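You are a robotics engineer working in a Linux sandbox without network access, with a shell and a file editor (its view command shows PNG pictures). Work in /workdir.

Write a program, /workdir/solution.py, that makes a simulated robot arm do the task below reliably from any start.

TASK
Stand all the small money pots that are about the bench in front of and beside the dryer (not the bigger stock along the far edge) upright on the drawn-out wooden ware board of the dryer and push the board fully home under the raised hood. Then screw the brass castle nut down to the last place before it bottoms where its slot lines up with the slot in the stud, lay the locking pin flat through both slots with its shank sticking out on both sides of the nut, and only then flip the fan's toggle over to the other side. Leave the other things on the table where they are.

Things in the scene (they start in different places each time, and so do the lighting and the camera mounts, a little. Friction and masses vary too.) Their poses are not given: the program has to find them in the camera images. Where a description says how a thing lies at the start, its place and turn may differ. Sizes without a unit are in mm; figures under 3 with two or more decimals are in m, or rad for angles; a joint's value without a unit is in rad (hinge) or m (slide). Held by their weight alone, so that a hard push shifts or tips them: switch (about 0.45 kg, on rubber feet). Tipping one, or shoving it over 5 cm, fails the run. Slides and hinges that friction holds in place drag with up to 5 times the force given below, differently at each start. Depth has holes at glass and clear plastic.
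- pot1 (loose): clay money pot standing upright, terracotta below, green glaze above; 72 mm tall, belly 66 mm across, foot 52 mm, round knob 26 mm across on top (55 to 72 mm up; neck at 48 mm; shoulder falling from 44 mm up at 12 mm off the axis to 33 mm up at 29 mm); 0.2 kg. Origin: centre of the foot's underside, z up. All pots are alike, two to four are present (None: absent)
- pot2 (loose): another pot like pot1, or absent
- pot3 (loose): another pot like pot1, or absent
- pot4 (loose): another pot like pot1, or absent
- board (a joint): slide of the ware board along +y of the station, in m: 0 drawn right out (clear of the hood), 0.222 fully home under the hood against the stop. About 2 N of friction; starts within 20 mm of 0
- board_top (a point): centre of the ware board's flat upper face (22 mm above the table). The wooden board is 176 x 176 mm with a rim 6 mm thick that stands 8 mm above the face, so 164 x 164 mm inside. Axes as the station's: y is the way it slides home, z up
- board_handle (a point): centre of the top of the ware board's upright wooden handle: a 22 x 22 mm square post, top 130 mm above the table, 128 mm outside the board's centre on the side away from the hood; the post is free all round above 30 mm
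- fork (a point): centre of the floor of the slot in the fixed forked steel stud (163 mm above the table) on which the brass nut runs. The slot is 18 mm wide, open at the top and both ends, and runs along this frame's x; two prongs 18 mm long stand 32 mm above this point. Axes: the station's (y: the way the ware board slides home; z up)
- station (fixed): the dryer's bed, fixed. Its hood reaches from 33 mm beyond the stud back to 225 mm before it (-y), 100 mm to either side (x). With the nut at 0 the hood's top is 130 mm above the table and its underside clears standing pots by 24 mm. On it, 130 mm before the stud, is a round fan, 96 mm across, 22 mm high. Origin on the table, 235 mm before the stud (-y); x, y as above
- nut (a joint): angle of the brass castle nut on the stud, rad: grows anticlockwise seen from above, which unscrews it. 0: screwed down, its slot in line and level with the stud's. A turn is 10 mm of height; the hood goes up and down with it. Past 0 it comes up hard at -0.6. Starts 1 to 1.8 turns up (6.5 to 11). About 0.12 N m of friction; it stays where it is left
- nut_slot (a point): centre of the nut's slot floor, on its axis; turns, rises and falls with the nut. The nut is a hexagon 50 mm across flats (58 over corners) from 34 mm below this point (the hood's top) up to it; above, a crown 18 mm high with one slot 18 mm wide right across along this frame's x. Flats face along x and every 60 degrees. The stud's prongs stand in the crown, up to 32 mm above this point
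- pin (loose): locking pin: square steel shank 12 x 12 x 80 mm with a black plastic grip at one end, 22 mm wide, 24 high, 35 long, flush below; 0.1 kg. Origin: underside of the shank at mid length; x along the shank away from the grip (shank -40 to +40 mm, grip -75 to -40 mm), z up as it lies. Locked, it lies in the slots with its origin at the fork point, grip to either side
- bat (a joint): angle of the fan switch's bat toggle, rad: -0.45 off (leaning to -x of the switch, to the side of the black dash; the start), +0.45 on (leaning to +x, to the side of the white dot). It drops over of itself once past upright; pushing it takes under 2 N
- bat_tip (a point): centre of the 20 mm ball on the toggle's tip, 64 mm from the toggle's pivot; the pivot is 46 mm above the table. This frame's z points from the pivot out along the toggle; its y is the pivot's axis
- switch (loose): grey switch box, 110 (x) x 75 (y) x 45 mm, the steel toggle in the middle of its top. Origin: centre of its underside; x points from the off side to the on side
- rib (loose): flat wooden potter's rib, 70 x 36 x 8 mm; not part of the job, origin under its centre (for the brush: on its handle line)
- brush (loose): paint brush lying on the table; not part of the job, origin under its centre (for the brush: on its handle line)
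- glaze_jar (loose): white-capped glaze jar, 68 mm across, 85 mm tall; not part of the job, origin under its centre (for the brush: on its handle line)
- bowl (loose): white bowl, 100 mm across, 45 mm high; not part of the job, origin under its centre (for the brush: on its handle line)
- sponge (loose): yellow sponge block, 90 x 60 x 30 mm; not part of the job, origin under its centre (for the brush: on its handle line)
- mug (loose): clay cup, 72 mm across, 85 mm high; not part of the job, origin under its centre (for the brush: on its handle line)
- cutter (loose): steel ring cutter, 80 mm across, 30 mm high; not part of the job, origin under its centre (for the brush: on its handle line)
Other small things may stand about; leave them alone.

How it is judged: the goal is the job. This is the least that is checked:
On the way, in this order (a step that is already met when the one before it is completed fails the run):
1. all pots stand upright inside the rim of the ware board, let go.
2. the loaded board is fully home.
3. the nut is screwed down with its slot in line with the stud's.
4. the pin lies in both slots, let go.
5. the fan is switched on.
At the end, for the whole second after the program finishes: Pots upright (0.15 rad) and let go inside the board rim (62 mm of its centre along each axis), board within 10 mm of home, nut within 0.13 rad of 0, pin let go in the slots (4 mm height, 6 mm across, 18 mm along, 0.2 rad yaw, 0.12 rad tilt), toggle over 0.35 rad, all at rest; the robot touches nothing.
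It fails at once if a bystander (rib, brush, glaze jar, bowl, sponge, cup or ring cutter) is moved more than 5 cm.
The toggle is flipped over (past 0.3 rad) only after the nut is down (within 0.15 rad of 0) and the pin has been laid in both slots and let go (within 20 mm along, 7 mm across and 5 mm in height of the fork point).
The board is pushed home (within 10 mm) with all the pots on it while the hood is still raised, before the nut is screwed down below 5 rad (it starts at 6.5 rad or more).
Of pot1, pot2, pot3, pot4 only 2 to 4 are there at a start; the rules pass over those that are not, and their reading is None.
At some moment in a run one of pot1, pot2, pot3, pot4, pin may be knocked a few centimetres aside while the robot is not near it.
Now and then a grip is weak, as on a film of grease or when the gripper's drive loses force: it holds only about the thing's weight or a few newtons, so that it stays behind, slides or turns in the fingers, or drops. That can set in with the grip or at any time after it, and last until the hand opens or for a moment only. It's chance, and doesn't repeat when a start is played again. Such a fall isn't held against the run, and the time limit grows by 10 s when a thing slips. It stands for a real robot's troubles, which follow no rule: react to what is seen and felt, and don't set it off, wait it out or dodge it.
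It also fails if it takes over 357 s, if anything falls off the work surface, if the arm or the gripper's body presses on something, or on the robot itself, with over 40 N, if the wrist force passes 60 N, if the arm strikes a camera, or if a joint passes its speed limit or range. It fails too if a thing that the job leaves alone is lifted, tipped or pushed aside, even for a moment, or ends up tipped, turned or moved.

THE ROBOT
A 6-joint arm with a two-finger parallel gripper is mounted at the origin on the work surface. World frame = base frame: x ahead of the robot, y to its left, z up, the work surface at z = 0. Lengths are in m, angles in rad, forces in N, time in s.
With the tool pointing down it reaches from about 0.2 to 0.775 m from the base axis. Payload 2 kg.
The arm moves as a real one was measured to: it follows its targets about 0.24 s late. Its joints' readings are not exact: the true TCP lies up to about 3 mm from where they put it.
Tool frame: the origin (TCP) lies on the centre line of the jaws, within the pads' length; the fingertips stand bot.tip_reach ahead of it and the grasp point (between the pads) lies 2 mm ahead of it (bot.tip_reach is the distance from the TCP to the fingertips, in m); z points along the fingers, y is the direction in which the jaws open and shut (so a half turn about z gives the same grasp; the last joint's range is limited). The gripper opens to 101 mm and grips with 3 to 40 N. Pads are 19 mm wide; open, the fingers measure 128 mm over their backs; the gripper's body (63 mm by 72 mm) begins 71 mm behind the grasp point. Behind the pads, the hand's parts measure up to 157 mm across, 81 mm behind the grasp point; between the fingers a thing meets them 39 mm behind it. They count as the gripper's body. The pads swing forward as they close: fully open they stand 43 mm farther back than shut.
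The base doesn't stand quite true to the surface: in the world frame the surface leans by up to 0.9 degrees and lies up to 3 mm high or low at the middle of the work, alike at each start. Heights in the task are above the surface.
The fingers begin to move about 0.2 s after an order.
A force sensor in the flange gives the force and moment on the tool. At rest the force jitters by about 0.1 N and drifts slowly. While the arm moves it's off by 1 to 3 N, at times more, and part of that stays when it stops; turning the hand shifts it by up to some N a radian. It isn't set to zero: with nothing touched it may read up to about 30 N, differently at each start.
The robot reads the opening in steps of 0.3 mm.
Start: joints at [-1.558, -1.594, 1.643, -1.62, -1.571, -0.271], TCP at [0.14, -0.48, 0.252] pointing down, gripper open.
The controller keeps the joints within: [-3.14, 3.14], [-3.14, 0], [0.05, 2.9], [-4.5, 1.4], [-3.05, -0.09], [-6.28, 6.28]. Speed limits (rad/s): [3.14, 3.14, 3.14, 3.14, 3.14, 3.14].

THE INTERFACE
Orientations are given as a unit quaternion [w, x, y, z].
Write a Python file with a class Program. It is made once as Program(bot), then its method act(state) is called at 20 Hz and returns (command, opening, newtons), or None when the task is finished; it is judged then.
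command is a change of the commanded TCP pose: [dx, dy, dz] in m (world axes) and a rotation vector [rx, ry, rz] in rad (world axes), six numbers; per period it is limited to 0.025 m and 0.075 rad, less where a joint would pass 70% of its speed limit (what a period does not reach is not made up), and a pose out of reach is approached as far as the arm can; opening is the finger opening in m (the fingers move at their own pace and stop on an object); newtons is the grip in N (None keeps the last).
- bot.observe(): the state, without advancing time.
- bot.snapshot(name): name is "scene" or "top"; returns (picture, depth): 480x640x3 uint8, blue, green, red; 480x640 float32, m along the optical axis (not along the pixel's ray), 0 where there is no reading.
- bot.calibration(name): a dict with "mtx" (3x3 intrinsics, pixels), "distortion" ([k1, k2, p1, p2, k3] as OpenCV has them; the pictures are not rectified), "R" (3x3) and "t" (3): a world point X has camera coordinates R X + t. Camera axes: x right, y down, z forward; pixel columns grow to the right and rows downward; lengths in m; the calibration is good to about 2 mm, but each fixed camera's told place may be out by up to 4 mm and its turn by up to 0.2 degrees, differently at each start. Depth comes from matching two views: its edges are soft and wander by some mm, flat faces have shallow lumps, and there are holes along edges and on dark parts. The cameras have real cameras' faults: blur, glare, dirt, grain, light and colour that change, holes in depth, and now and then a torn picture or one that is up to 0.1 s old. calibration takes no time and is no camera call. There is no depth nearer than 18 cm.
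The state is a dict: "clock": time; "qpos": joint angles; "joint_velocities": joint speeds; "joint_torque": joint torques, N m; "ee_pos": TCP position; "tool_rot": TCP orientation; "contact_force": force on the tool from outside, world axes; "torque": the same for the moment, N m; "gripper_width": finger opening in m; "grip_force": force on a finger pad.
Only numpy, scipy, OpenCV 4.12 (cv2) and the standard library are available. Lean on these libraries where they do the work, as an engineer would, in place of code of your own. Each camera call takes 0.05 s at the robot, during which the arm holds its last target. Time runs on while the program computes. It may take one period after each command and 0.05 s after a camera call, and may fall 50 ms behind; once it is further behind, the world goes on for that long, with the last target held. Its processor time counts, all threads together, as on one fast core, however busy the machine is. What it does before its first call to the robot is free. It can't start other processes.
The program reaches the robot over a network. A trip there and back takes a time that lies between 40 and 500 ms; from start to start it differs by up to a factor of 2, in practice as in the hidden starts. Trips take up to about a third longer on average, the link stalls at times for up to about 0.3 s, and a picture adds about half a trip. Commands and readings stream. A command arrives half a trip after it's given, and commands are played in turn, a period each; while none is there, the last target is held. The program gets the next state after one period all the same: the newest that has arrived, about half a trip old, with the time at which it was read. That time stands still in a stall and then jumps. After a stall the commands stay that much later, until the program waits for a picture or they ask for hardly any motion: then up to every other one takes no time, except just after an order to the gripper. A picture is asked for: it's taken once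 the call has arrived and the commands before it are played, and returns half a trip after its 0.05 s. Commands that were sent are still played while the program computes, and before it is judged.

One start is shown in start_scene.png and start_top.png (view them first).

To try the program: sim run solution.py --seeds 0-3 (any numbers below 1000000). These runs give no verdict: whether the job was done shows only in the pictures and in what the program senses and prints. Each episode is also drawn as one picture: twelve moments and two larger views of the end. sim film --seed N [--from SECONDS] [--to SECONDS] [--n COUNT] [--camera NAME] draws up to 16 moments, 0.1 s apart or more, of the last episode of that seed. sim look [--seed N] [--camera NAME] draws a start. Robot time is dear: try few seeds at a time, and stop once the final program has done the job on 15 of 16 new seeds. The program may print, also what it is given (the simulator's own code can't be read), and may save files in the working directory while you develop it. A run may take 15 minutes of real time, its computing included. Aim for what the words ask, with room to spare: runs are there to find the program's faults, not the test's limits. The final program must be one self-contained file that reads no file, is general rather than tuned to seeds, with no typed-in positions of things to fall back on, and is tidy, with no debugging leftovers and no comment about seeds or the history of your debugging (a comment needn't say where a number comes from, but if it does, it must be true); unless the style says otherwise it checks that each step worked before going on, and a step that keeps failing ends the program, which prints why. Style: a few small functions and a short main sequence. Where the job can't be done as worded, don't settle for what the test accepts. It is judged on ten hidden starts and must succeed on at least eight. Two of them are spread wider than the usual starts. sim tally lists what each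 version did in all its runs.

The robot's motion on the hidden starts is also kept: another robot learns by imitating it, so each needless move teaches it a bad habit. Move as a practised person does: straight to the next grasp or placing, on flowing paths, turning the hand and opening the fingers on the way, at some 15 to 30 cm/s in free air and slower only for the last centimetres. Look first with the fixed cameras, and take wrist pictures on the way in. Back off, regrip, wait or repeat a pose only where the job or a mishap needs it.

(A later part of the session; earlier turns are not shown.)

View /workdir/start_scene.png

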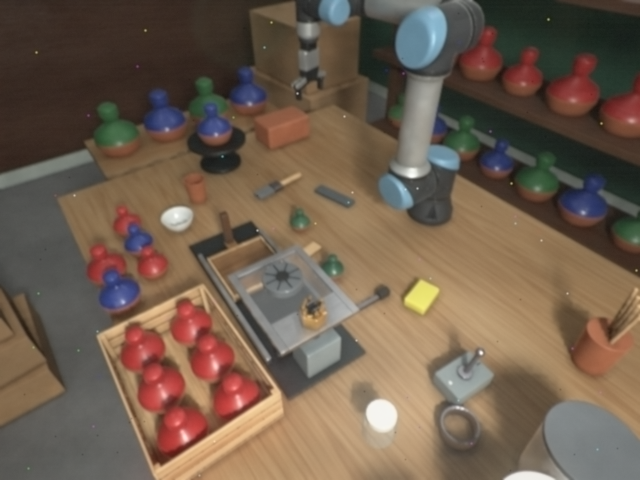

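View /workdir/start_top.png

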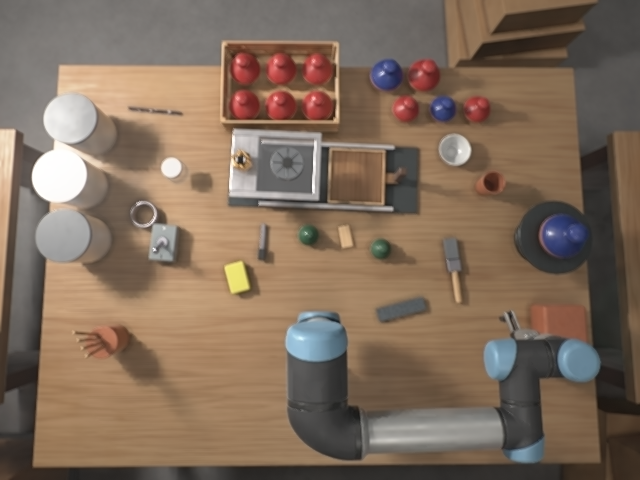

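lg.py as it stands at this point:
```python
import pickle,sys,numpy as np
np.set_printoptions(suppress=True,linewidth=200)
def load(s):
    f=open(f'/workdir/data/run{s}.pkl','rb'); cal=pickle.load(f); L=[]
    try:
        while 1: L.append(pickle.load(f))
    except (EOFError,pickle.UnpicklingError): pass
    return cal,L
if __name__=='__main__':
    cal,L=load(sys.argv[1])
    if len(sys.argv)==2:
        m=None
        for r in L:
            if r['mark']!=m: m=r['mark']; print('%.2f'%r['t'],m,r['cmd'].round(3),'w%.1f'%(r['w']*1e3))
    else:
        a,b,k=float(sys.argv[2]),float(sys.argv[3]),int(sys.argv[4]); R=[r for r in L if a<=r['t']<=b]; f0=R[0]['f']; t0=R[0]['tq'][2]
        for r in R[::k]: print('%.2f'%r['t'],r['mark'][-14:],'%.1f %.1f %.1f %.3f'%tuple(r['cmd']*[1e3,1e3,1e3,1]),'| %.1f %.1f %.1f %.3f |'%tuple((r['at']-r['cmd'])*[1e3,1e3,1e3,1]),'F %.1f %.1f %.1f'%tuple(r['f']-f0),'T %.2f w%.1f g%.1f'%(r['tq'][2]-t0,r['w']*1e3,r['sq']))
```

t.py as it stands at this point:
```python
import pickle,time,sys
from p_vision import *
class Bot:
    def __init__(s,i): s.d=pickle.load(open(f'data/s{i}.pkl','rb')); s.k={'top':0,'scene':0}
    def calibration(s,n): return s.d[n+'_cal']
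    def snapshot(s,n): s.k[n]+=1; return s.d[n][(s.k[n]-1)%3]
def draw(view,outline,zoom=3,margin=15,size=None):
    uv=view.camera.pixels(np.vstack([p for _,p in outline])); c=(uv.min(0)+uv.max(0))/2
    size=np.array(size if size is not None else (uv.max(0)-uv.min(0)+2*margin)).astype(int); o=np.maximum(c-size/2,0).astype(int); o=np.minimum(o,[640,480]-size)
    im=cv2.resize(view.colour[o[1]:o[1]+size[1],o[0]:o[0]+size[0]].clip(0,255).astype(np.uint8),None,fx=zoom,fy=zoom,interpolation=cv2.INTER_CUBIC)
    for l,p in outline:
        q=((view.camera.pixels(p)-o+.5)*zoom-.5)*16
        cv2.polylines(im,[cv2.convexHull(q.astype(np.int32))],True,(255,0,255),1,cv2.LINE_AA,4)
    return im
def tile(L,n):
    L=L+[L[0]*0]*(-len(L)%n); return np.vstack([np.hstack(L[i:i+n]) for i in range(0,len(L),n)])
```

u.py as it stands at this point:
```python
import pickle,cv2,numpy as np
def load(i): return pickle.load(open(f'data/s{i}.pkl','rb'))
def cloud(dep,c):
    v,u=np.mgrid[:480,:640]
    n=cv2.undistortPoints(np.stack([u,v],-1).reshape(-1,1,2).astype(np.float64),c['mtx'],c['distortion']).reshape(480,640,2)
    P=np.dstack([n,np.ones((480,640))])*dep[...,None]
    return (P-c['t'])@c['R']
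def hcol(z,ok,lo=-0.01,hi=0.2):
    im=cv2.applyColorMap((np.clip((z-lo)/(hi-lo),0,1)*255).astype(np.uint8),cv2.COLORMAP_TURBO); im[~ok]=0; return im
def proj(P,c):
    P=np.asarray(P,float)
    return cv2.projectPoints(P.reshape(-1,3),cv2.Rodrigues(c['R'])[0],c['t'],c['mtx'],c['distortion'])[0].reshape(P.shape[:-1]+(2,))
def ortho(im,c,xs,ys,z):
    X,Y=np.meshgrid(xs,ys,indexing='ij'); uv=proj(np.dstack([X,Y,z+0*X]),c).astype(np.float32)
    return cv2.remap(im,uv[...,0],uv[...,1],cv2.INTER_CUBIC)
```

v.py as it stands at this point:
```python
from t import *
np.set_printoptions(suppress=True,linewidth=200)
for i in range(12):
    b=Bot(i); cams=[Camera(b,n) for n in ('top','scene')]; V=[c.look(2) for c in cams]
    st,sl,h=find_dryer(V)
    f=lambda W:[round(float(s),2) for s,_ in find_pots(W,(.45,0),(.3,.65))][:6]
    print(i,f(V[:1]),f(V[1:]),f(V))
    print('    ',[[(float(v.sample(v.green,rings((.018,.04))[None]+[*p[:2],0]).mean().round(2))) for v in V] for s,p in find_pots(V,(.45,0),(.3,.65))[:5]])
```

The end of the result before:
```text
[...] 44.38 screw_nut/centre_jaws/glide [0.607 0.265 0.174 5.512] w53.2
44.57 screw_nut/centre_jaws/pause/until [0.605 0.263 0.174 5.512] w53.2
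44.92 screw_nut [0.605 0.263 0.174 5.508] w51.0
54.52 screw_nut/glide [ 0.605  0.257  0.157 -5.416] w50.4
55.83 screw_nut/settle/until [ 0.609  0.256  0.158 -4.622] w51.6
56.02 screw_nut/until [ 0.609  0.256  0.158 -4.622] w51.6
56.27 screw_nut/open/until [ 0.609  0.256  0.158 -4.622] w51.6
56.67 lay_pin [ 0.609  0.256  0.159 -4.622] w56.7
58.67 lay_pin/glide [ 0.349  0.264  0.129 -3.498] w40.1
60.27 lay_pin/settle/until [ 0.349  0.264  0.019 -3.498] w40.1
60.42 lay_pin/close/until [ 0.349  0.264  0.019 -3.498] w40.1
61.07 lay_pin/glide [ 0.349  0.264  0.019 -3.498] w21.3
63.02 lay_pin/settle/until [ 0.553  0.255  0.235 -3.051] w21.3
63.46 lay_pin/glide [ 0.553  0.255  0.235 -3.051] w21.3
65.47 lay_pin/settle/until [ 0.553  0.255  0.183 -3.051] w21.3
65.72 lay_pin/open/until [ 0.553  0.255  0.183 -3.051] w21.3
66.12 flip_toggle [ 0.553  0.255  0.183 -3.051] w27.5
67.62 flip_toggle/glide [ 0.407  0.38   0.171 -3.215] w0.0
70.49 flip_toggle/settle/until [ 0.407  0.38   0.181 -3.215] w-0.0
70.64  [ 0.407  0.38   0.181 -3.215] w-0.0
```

```bash
cd /workdir; python3 lg.py 1 43.5 46.5 3; echo; python3 lg.py 1 43.5 56.8 2 | awk '$1>53.7'; echo; python3 lg.py 1 63.3 66.2 4
cat > shots.py <<'E'
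import sys; from lg import load; from t import *
cal,L=load(sys.argv[1]); out=[]
for r in L:
    for t,n,(im,d) in r['shots']:
        if t>float(sys.argv[2]) and t<float(sys.argv[3]):
            im=im.copy(); cv2.putText(im,'%s %.1f'%(n,t),(10,470),0,.7,(0,255,255),2); out.append(im)
cv2.imwrite('pics/s.png',tile(out,3))
E
python3 shots.py 1 10 99
```

View /workdir/pics/s.png

```text
43.52 t/settle/until 607.0 265.2 174.5 5.512 | 0.0 -0.0 4.2 -0.001 | F 0.0 0.0 0.0 T 0.00 w73.9 g0.0
43.67 ut/close/until 607.0 265.2 174.5 5.512 | -0.0 -0.0 1.3 -0.000 | F 0.2 -0.5 0.1 T 0.01 w73.9 g0.0
43.82 ut/close/until 607.0 265.2 174.5 5.512 | -0.0 -0.0 0.4 -0.000 | F 0.7 -0.4 -0.2 T 0.01 w73.9 g0.0
43.98 ut/close/until 607.0 265.2 174.5 5.512 | -0.0 0.0 0.1 -0.000 | F 0.7 -0.7 0.0 T 0.00 w73.9 g0.0
44.12 ut/close/until 607.0 265.2 174.5 5.512 | -0.0 -0.0 0.0 -0.000 | F 0.7 -0.3 -0.2 T 0.00 w62.6 g0.0
44.27 ut/close/until 607.0 265.2 174.5 5.512 | -0.8 -0.7 0.3 -0.000 | F -11.8 -7.5 9.8 T 0.05 w53.5 g6.9
44.42 tre_jaws/glide 606.0 264.1 174.5 5.512 | 0.2 0.3 0.3 -0.000 | F -12.0 -7.7 9.9 T 0.05 w53.2 g7.0
44.57 ws/pause/until 605.1 263.2 174.5 5.512 | 1.1 1.2 0.3 -0.000 | F -11.5 -7.7 10.0 T 0.05 w53.2 g7.0
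44.73 ws/pause/until 605.1 263.2 174.5 5.512 | 0.9 0.9 0.4 -0.000 | F -10.9 -6.9 11.2 T 0.04 w52.9 g6.4
44.86 ws/pause/until 605.1 263.2 174.5 5.512 | 0.2 0.2 0.7 -0.000 | F -9.7 -6.9 12.3 T 0.06 w51.0 g6.8
45.02 screw_nut 605.0 263.2 174.4 5.491 | 0.1 0.0 0.8 0.021 | F -5.0 -3.0 10.1 T 0.06 w51.0 g7.0
45.17 screw_nut 605.0 263.2 174.4 5.438 | 0.1 0.0 1.0 0.073 | F -4.7 -2.2 11.2 T 0.03 w50.4 g18.2
45.33 screw_nut 605.0 263.1 174.2 5.354 | 0.1 0.0 1.2 0.149 | F -3.5 -1.6 10.4 T 0.09 w50.4 g18.3
45.48 screw_nut 605.0 263.2 174.0 5.239 | 0.1 0.1 1.3 0.234 | F -2.2 -0.5 10.5 T 0.10 w50.4 g18.3
45.61 screw_nut 605.3 263.4 173.8 5.092 | -0.1 -0.1 1.5 0.331 | F -0.0 -0.2 9.4 T 0.11 w50.4 g18.2
45.77 screw_nut 606.2 263.9 173.5 4.913 | -0.8 -0.3 1.6 0.412 | F 2.4 1.8 7.4 T 0.14 w50.4 g18.2
45.91 screw_nut 607.3 264.4 173.2 4.712 | -1.6 -0.5 1.8 0.508 | F 4.1 2.6 5.9 T 0.14 w50.4 g18.3
46.06 screw_nut 608.4 264.5 172.9 4.509 | -2.1 -0.3 1.9 0.563 | F 4.4 3.2 6.1 T 0.16 w50.4 g18.3
46.23 screw_nut 609.4 264.4 172.5 4.307 | -2.2 0.1 1.8 0.567 | F 2.4 1.2 7.0 T 0.16 w50.4 g18.3
46.38 screw_nut 610.3 264.1 172.2 4.104 | -2.2 0.6 1.8 0.574 | F -0.8 -0.8 6.1 T 0.17 w50.4 g18.3

53.73 screw_nut 606.3 256.3 157.5 -5.177 | 0.8 -0.3 1.1 0.150 | F -7.5 4.7 9.4 T 0.16 w50.4 g18.4
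53.83 screw_nut 606.2 256.3 157.4 -5.207 | 0.8 -0.3 1.1 0.138 | F -7.3 4.6 9.2 T 0.15 w50.4 g18.4
53.91 screw_nut 606.1 256.4 157.4 -5.237 | 0.8 -0.3 1.1 0.138 | F -7.2 3.9 9.7 T 0.14 w50.4 g18.4
54.02 screw_nut 606.0 256.4 157.3 -5.267 | 0.7 -0.3 1.1 0.130 | F -7.3 4.3 9.4 T 0.15 w50.4 g18.4
54.12 screw_nut 605.9 256.5 157.3 -5.297 | 0.7 -0.3 1.1 0.132 | F -7.0 3.4 9.1 T 0.14 w50.4 g18.4
54.22 screw_nut 605.8 256.6 157.2 -5.327 | 0.7 -0.4 1.1 0.131 | F -6.9 5.0 9.6 T 0.14 w50.4 g18.4
54.33 screw_nut 605.7 256.7 157.2 -5.357 | 0.7 -0.4 1.1 0.128 | F -6.6 4.3 9.5 T 0.14 w50.4 g18.4
54.42 screw_nut 605.6 256.7 157.1 -5.387 | 0.7 -0.4 1.1 0.128 | F -6.7 3.8 10.0 T 0.13 w50.4 g18.4
54.52 crew_nut/glide 605.5 256.8 157.1 -5.416 | 0.7 -0.4 1.2 0.128 | F -6.1 2.7 8.5 T 1.72 w50.4 g25.4
54.61 crew_nut/glide 605.5 256.8 157.1 -5.402 | 0.4 -0.6 1.0 0.090 | F -8.3 -1.7 11.0 T 2.50 w50.4 g35.3
54.73 crew_nut/glide 605.7 256.8 157.2 -5.357 | -0.2 -1.0 0.8 0.010 | F -11.2 -6.4 12.5 T 2.66 w50.7 g36.3
54.83 crew_nut/glide 606.0 256.7 157.3 -5.281 | -0.5 -0.6 0.5 -0.094 | F -6.1 -1.8 7.4 T 2.90 w51.3 g38.6
54.92 crew_nut/glide 606.4 256.6 157.4 -5.192 | -1.0 -0.7 0.2 -0.198 | F -9.5 -4.3 9.0 T 2.70 w51.6 g38.2
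55.02 crew_nut/glide 606.7 256.5 157.6 -5.102 | -1.4 -0.6 0.1 -0.279 | F -9.3 -3.5 9.6 T 1.78 w51.6 g34.4
55.12 crew_nut/glide 607.1 256.4 157.7 -5.012 | -1.6 -0.7 -0.1 -0.337 | F -10.5 -3.6 9.2 T -0.13 w51.6 g25.1
55.23 crew_nut/glide 607.5 256.3 157.9 -4.922 | -1.7 -0.7 -0.1 -0.361 | F -10.1 -4.2 8.1 T -0.12 w51.6 g25.1
55.31 crew_nut/glide 607.8 256.1 158.0 -4.832 | -1.7 -0.8 -0.1 -0.388 | F -9.6 -4.1 8.6 T -0.12 w51.6 g25.1
55.42 crew_nut/glide 608.2 256.0 158.1 -4.744 | -1.6 -0.9 -0.1 -0.378 | F -9.8 -5.4 9.5 T -0.12 w51.6 g25.0
55.52 crew_nut/glide 608.5 256.0 158.3 -4.672 | -1.5 -0.9 -0.1 -0.363 | F -9.0 -4.7 7.8 T -0.12 w51.6 g25.0
55.62 crew_nut/glide 608.7 255.9 158.3 -4.633 | -1.2 -1.0 -0.0 -0.321 | F -8.5 -4.4 7.9 T -0.11 w51.6 g24.9
55.70 crew_nut/glide 608.7 255.9 158.3 -4.622 | -0.9 -1.0 0.1 -0.257 | F -7.2 -4.4 6.2 T -0.11 w51.6 g24.8
55.83 t/settle/until 608.7 255.9 158.3 -4.622 | -0.3 -1.1 0.3 -0.154 | F -5.7 -3.9 5.5 T -0.11 w51.6 g24.7
55.92 t/settle/until 608.7 255.9 158.3 -4.622 | 0.0 -1.1 0.4 -0.088 | F -5.7 -2.5 5.1 T -0.10 w51.6 g24.6
56.02 crew_nut/until 608.7 255.9 158.3 -4.622 | 0.2 -1.1 0.4 -0.045 | F -6.1 -2.6 5.2 T -0.10 w51.6 g24.6
56.12 crew_nut/until 608.7 255.9 158.3 -4.622 | 0.4 -1.1 0.5 -0.021 | F -5.3 -2.0 5.0 T -0.09 w51.6 g24.6
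56.23 crew_nut/until 608.7 255.9 158.3 -4.622 | 0.4 -1.1 0.5 -0.010 | F -5.1 -2.1 5.2 T -0.09 w51.6 g24.6
56.33 nut/open/until 608.7 255.9 158.3 -4.622 | 0.5 -1.1 0.5 -0.005 | F -5.5 -1.9 5.1 T -0.09 w51.6 g24.6
56.41 nut/open/until 608.7 255.9 158.3 -4.622 | 0.5 -1.1 0.5 -0.003 | F -5.3 -1.9 5.0 T -0.08 w51.6 g24.6
56.52 nut/open/until 608.7 255.9 158.3 -4.622 | 0.5 -1.1 0.5 -0.002 | F -5.1 -2.1 5.0 T -0.09 w51.6 g24.6
56.61 nut/open/until 608.7 255.9 158.3 -4.622 | 0.5 -1.1 0.5 -0.001 | F -5.0 -2.1 4.9 T -0.09 w51.6 g24.6
56.73 lay_pin 608.7 255.9 159.8 -4.622 | 0.0 -0.1 -1.5 -0.000 | F -5.6 5.6 -0.1 T 0.07 w62.9 g0.0

63.31 n/settle/until 553.4 255.3 235.2 -3.051 | -5.1 0.3 0.1 -0.012 | F 0.0 0.0 0.0 T 0.00 w21.3 g21.8
63.76 lay_pin/glide 553.4 255.3 235.0 -3.051 | -0.2 0.0 0.1 -0.000 | F -1.2 0.4 -0.1 T 0.00 w21.3 g21.8
63.98 lay_pin/glide 553.4 255.3 231.0 -3.051 | -0.1 -0.0 4.1 -0.000 | F -1.3 0.4 -0.2 T -0.01 w21.3 g21.8
64.16 lay_pin/glide 553.4 255.3 223.2 -3.051 | -0.1 -0.0 11.4 -0.000 | F -1.5 0.6 -0.0 T -0.00 w21.3 g21.8
64.37 lay_pin/glide 553.4 255.3 215.2 -3.051 | -0.0 0.0 15.5 -0.000 | F -1.2 0.8 0.6 T 0.01 w21.3 g21.8
64.57 lay_pin/glide 553.4 255.3 207.2 -3.051 | -0.1 0.0 16.7 -0.000 | F -1.5 -0.3 -0.1 T 0.00 w21.3 g21.8
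64.77 lay_pin/glide 553.4 255.3 199.2 -3.051 | -0.0 0.0 16.9 -0.000 | F -1.0 0.4 0.3 T 0.00 w21.3 g21.8
64.97 lay_pin/glide 553.4 255.3 191.2 -3.051 | -0.1 -0.0 16.6 -0.000 | F -0.5 1.1 0.4 T -0.00 w21.3 g21.8
65.15 lay_pin/glide 553.4 255.3 184.6 -3.051 | -0.0 0.0 16.2 -0.000 | F -0.3 -0.3 0.2 T -0.03 w21.3 g21.7
65.38 lay_pin/glide 553.4 255.3 183.2 -3.051 | 0.0 -0.1 8.8 -0.000 | F -0.5 -1.1 0.5 T 0.04 w21.3 g22.3
65.58 n/settle/until 553.4 255.3 183.2 -3.051 | -0.0 -0.1 2.8 -0.000 | F -0.8 -0.4 0.6 T 0.04 w21.3 g22.3
65.78 pin/open/until 553.4 255.3 183.2 -3.051 | -0.0 -0.1 0.6 -0.000 | F -1.9 -0.6 3.0 T 0.04 w21.3 g22.5
65.97 pin/open/until 553.4 255.3 183.2 -3.051 | 0.0 -0.1 0.4 -0.000 | F -2.9 -0.8 5.0 T 0.03 w21.3 g22.6
66.17 flip_toggle 553.4 255.3 184.7 -3.051 | -0.0 -0.0 -1.5 -0.000 | F -1.1 0.6 1.4 T -0.01 w33.8 g0.0
```

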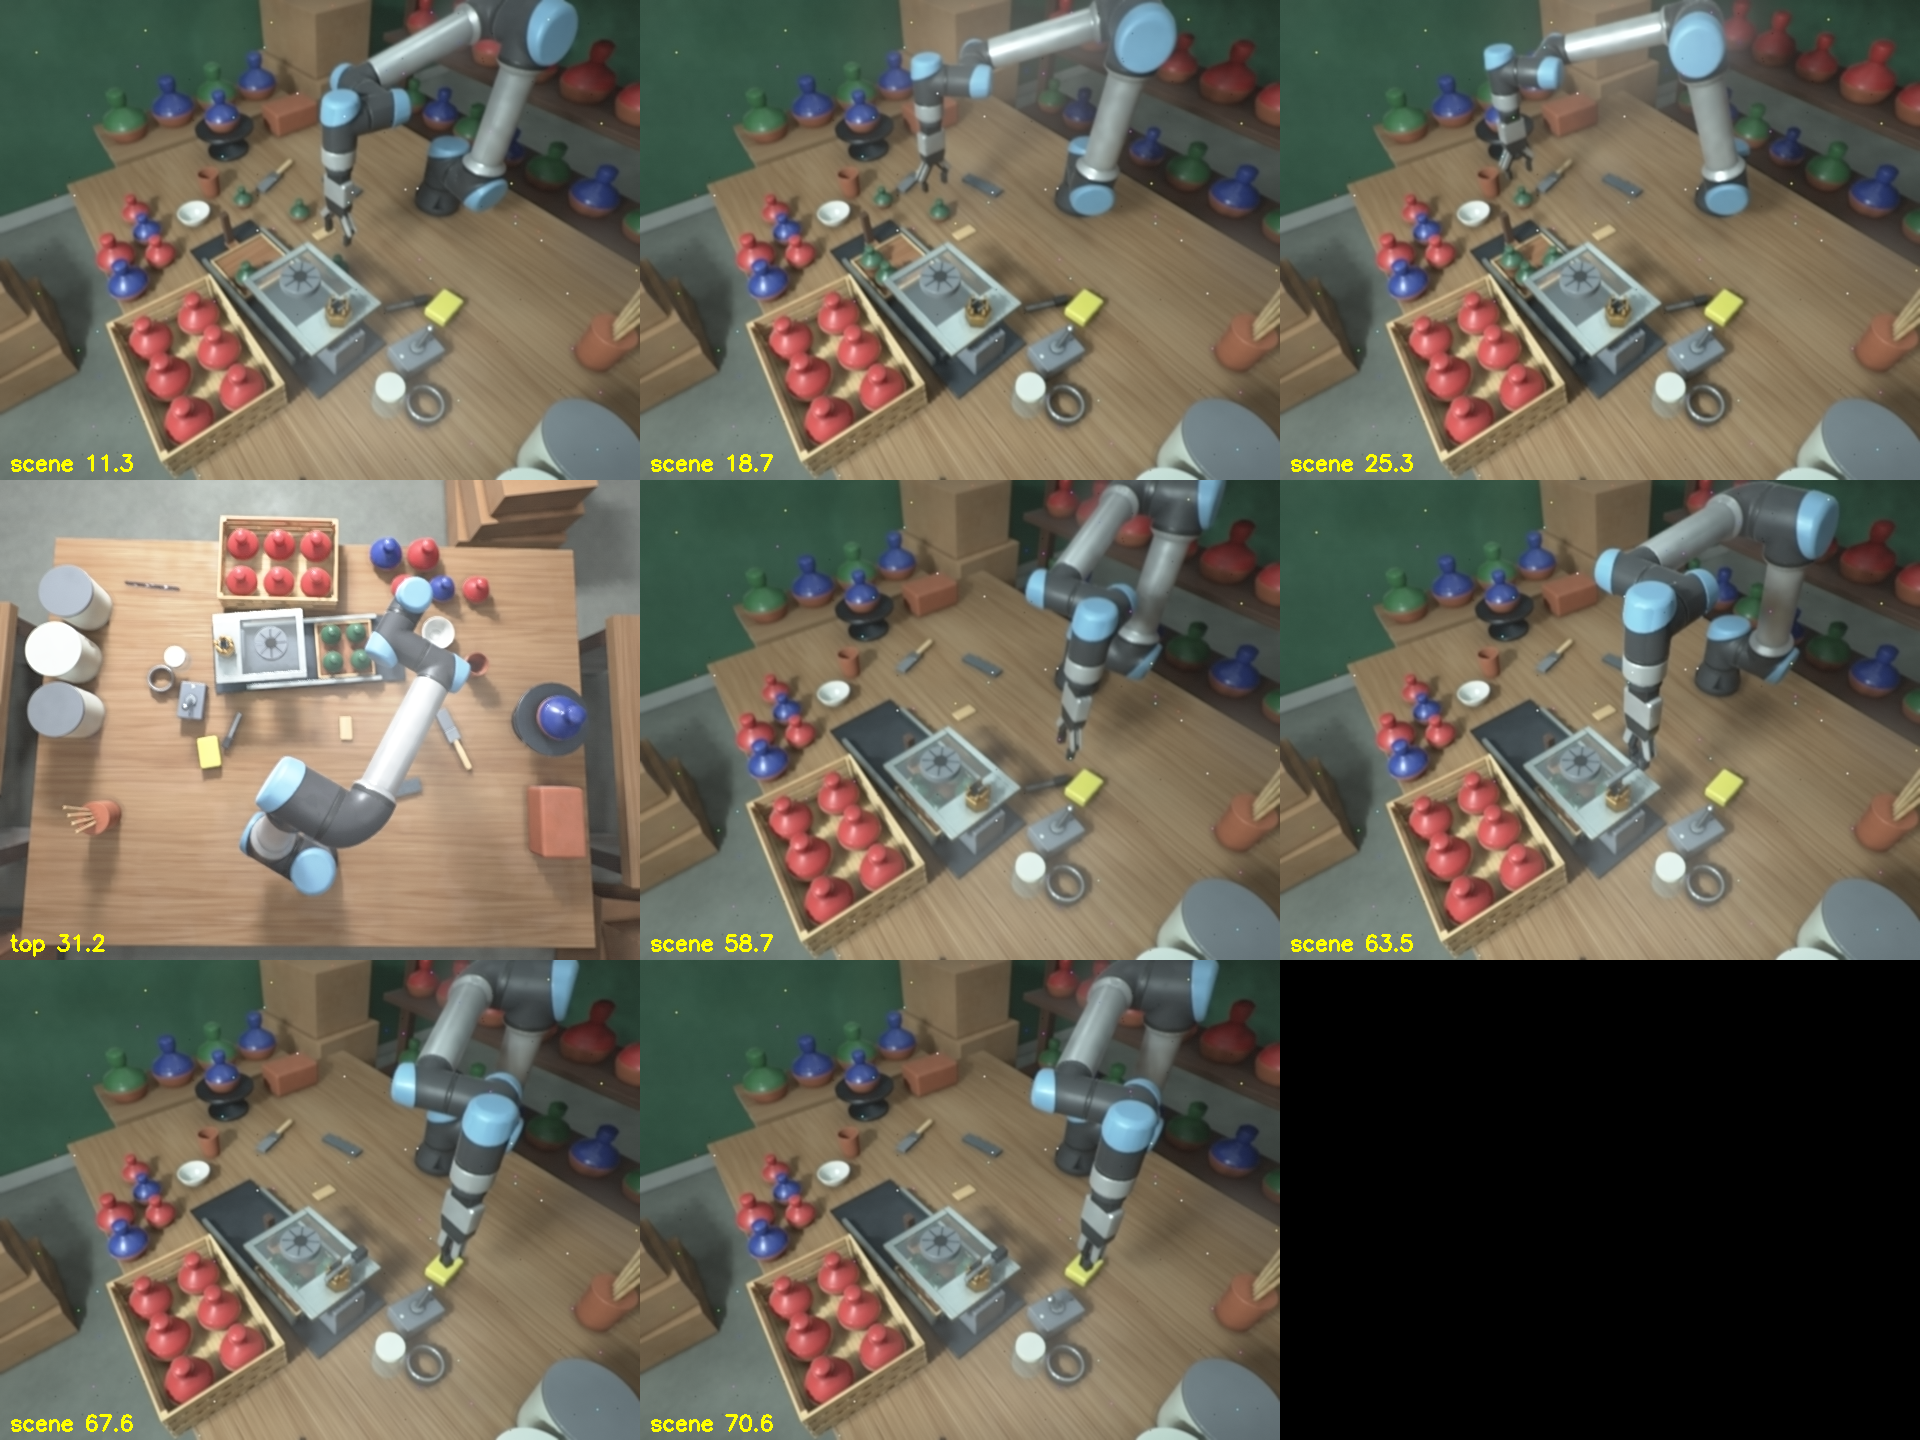

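```bash
cd /workdir; cat > p_drop.py <<'E'

class Job(Job):
    def run(self):
        self.survey(); arm=self.arm
        z=arm.tcp_z(.051,KNOB)
        for pot,goal,h,when in zip(sorted(self.loose,key=lambda p:p[1]),[(.3,-.15),(.28,-.45),(.6,-.12),(.3,.0)],(.06,.13,.13,.18),(.5,.5,.62,.5)):
            arm.opening=.056; yaw=arm.near_yaw(0,pot)
            yield from arm.glide(([*arm.pose[:2],.25,arm.pose[3]],FAST),([*pot[:2],.25,yaw],FAST),([*pot[:2],z,yaw],.15))
            yield from arm.settle(); yield from arm.close(15)
            a=arm.pose.copy(); D=np.linalg.norm(a[:2]-goal)
            for _ in arm.glide((a+[0,0,h,0],FAST),([*goal,z+h,yaw],FAST)):
                if np.linalg.norm(arm.pose[:2]-a[:2])>when*D: arm.opening=.04
                yield
        grip=place(self.pin,(-.055,0,0))[:2]; yaw=arm.near_yaw(self.pin[2],grip); z=arm.tcp_z(.004,.022)
        yield from arm.glide(([*grip,.25,yaw],FAST),([*grip,z,yaw],.15)); yield from arm.settle(); yield from arm.close(25)
        yield from arm.glide((arm.pose+[0,0,.2,0],FAST)); arm.newtons=3
        yield from arm.pause(1.5); self.scene.look(); arm.opening=.04; yield from arm.pause(1)
        yield from arm.glide(([.35,-.2,.25,-1.3],FAST),(self.lookout,FAST)); yield from arm.settle()
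        for k in range(2): self.top.look(); self.scene.look()
        yield
E
cat p_vision.py p_arm.py p_job.py p_drop.py p_debug.py > dev.py; sim run dev.py --seeds 7; mv data/r_*.pkl data/rundrop.pkl
cat > v.py <<'E'
from lg import load; from t import *; from u import hcol,cloud
cal,L=load('drop'); S=[s for r in L for s in r['shots']]
o=[]
for t,n,(im,d) in S[4:7]:
    sl=np.s_[130:330,200:520] if n=='top' else np.s_[150:350,170:490]
    o.append(cv2.resize(np.hstack([im[sl],hcol(cloud(d,cal[n])[...,2],d>0,0,.12)[sl]]),None,fx=3,fy=3,interpolation=cv2.INTER_CUBIC))
cv2.imwrite('pics/s.png',np.vstack(o))
E
python3 v.py
```

View /workdir/pics/s.png

```text
seed 7: ran (38.44 s, 0.84 s of it while the program computed)
  peaks (forces smoothed over 0.04 s; joint_speed as a share of its limit): {'wrist_N': 6.47, 'joint_speed': 0.41}
  printed:
    survey [ 0.6289 -0.0077 -0.0527] 0.0088 10.36 4
seed 7 drawn, picture: /workdir/pics/film_17_7.png
1 run
```

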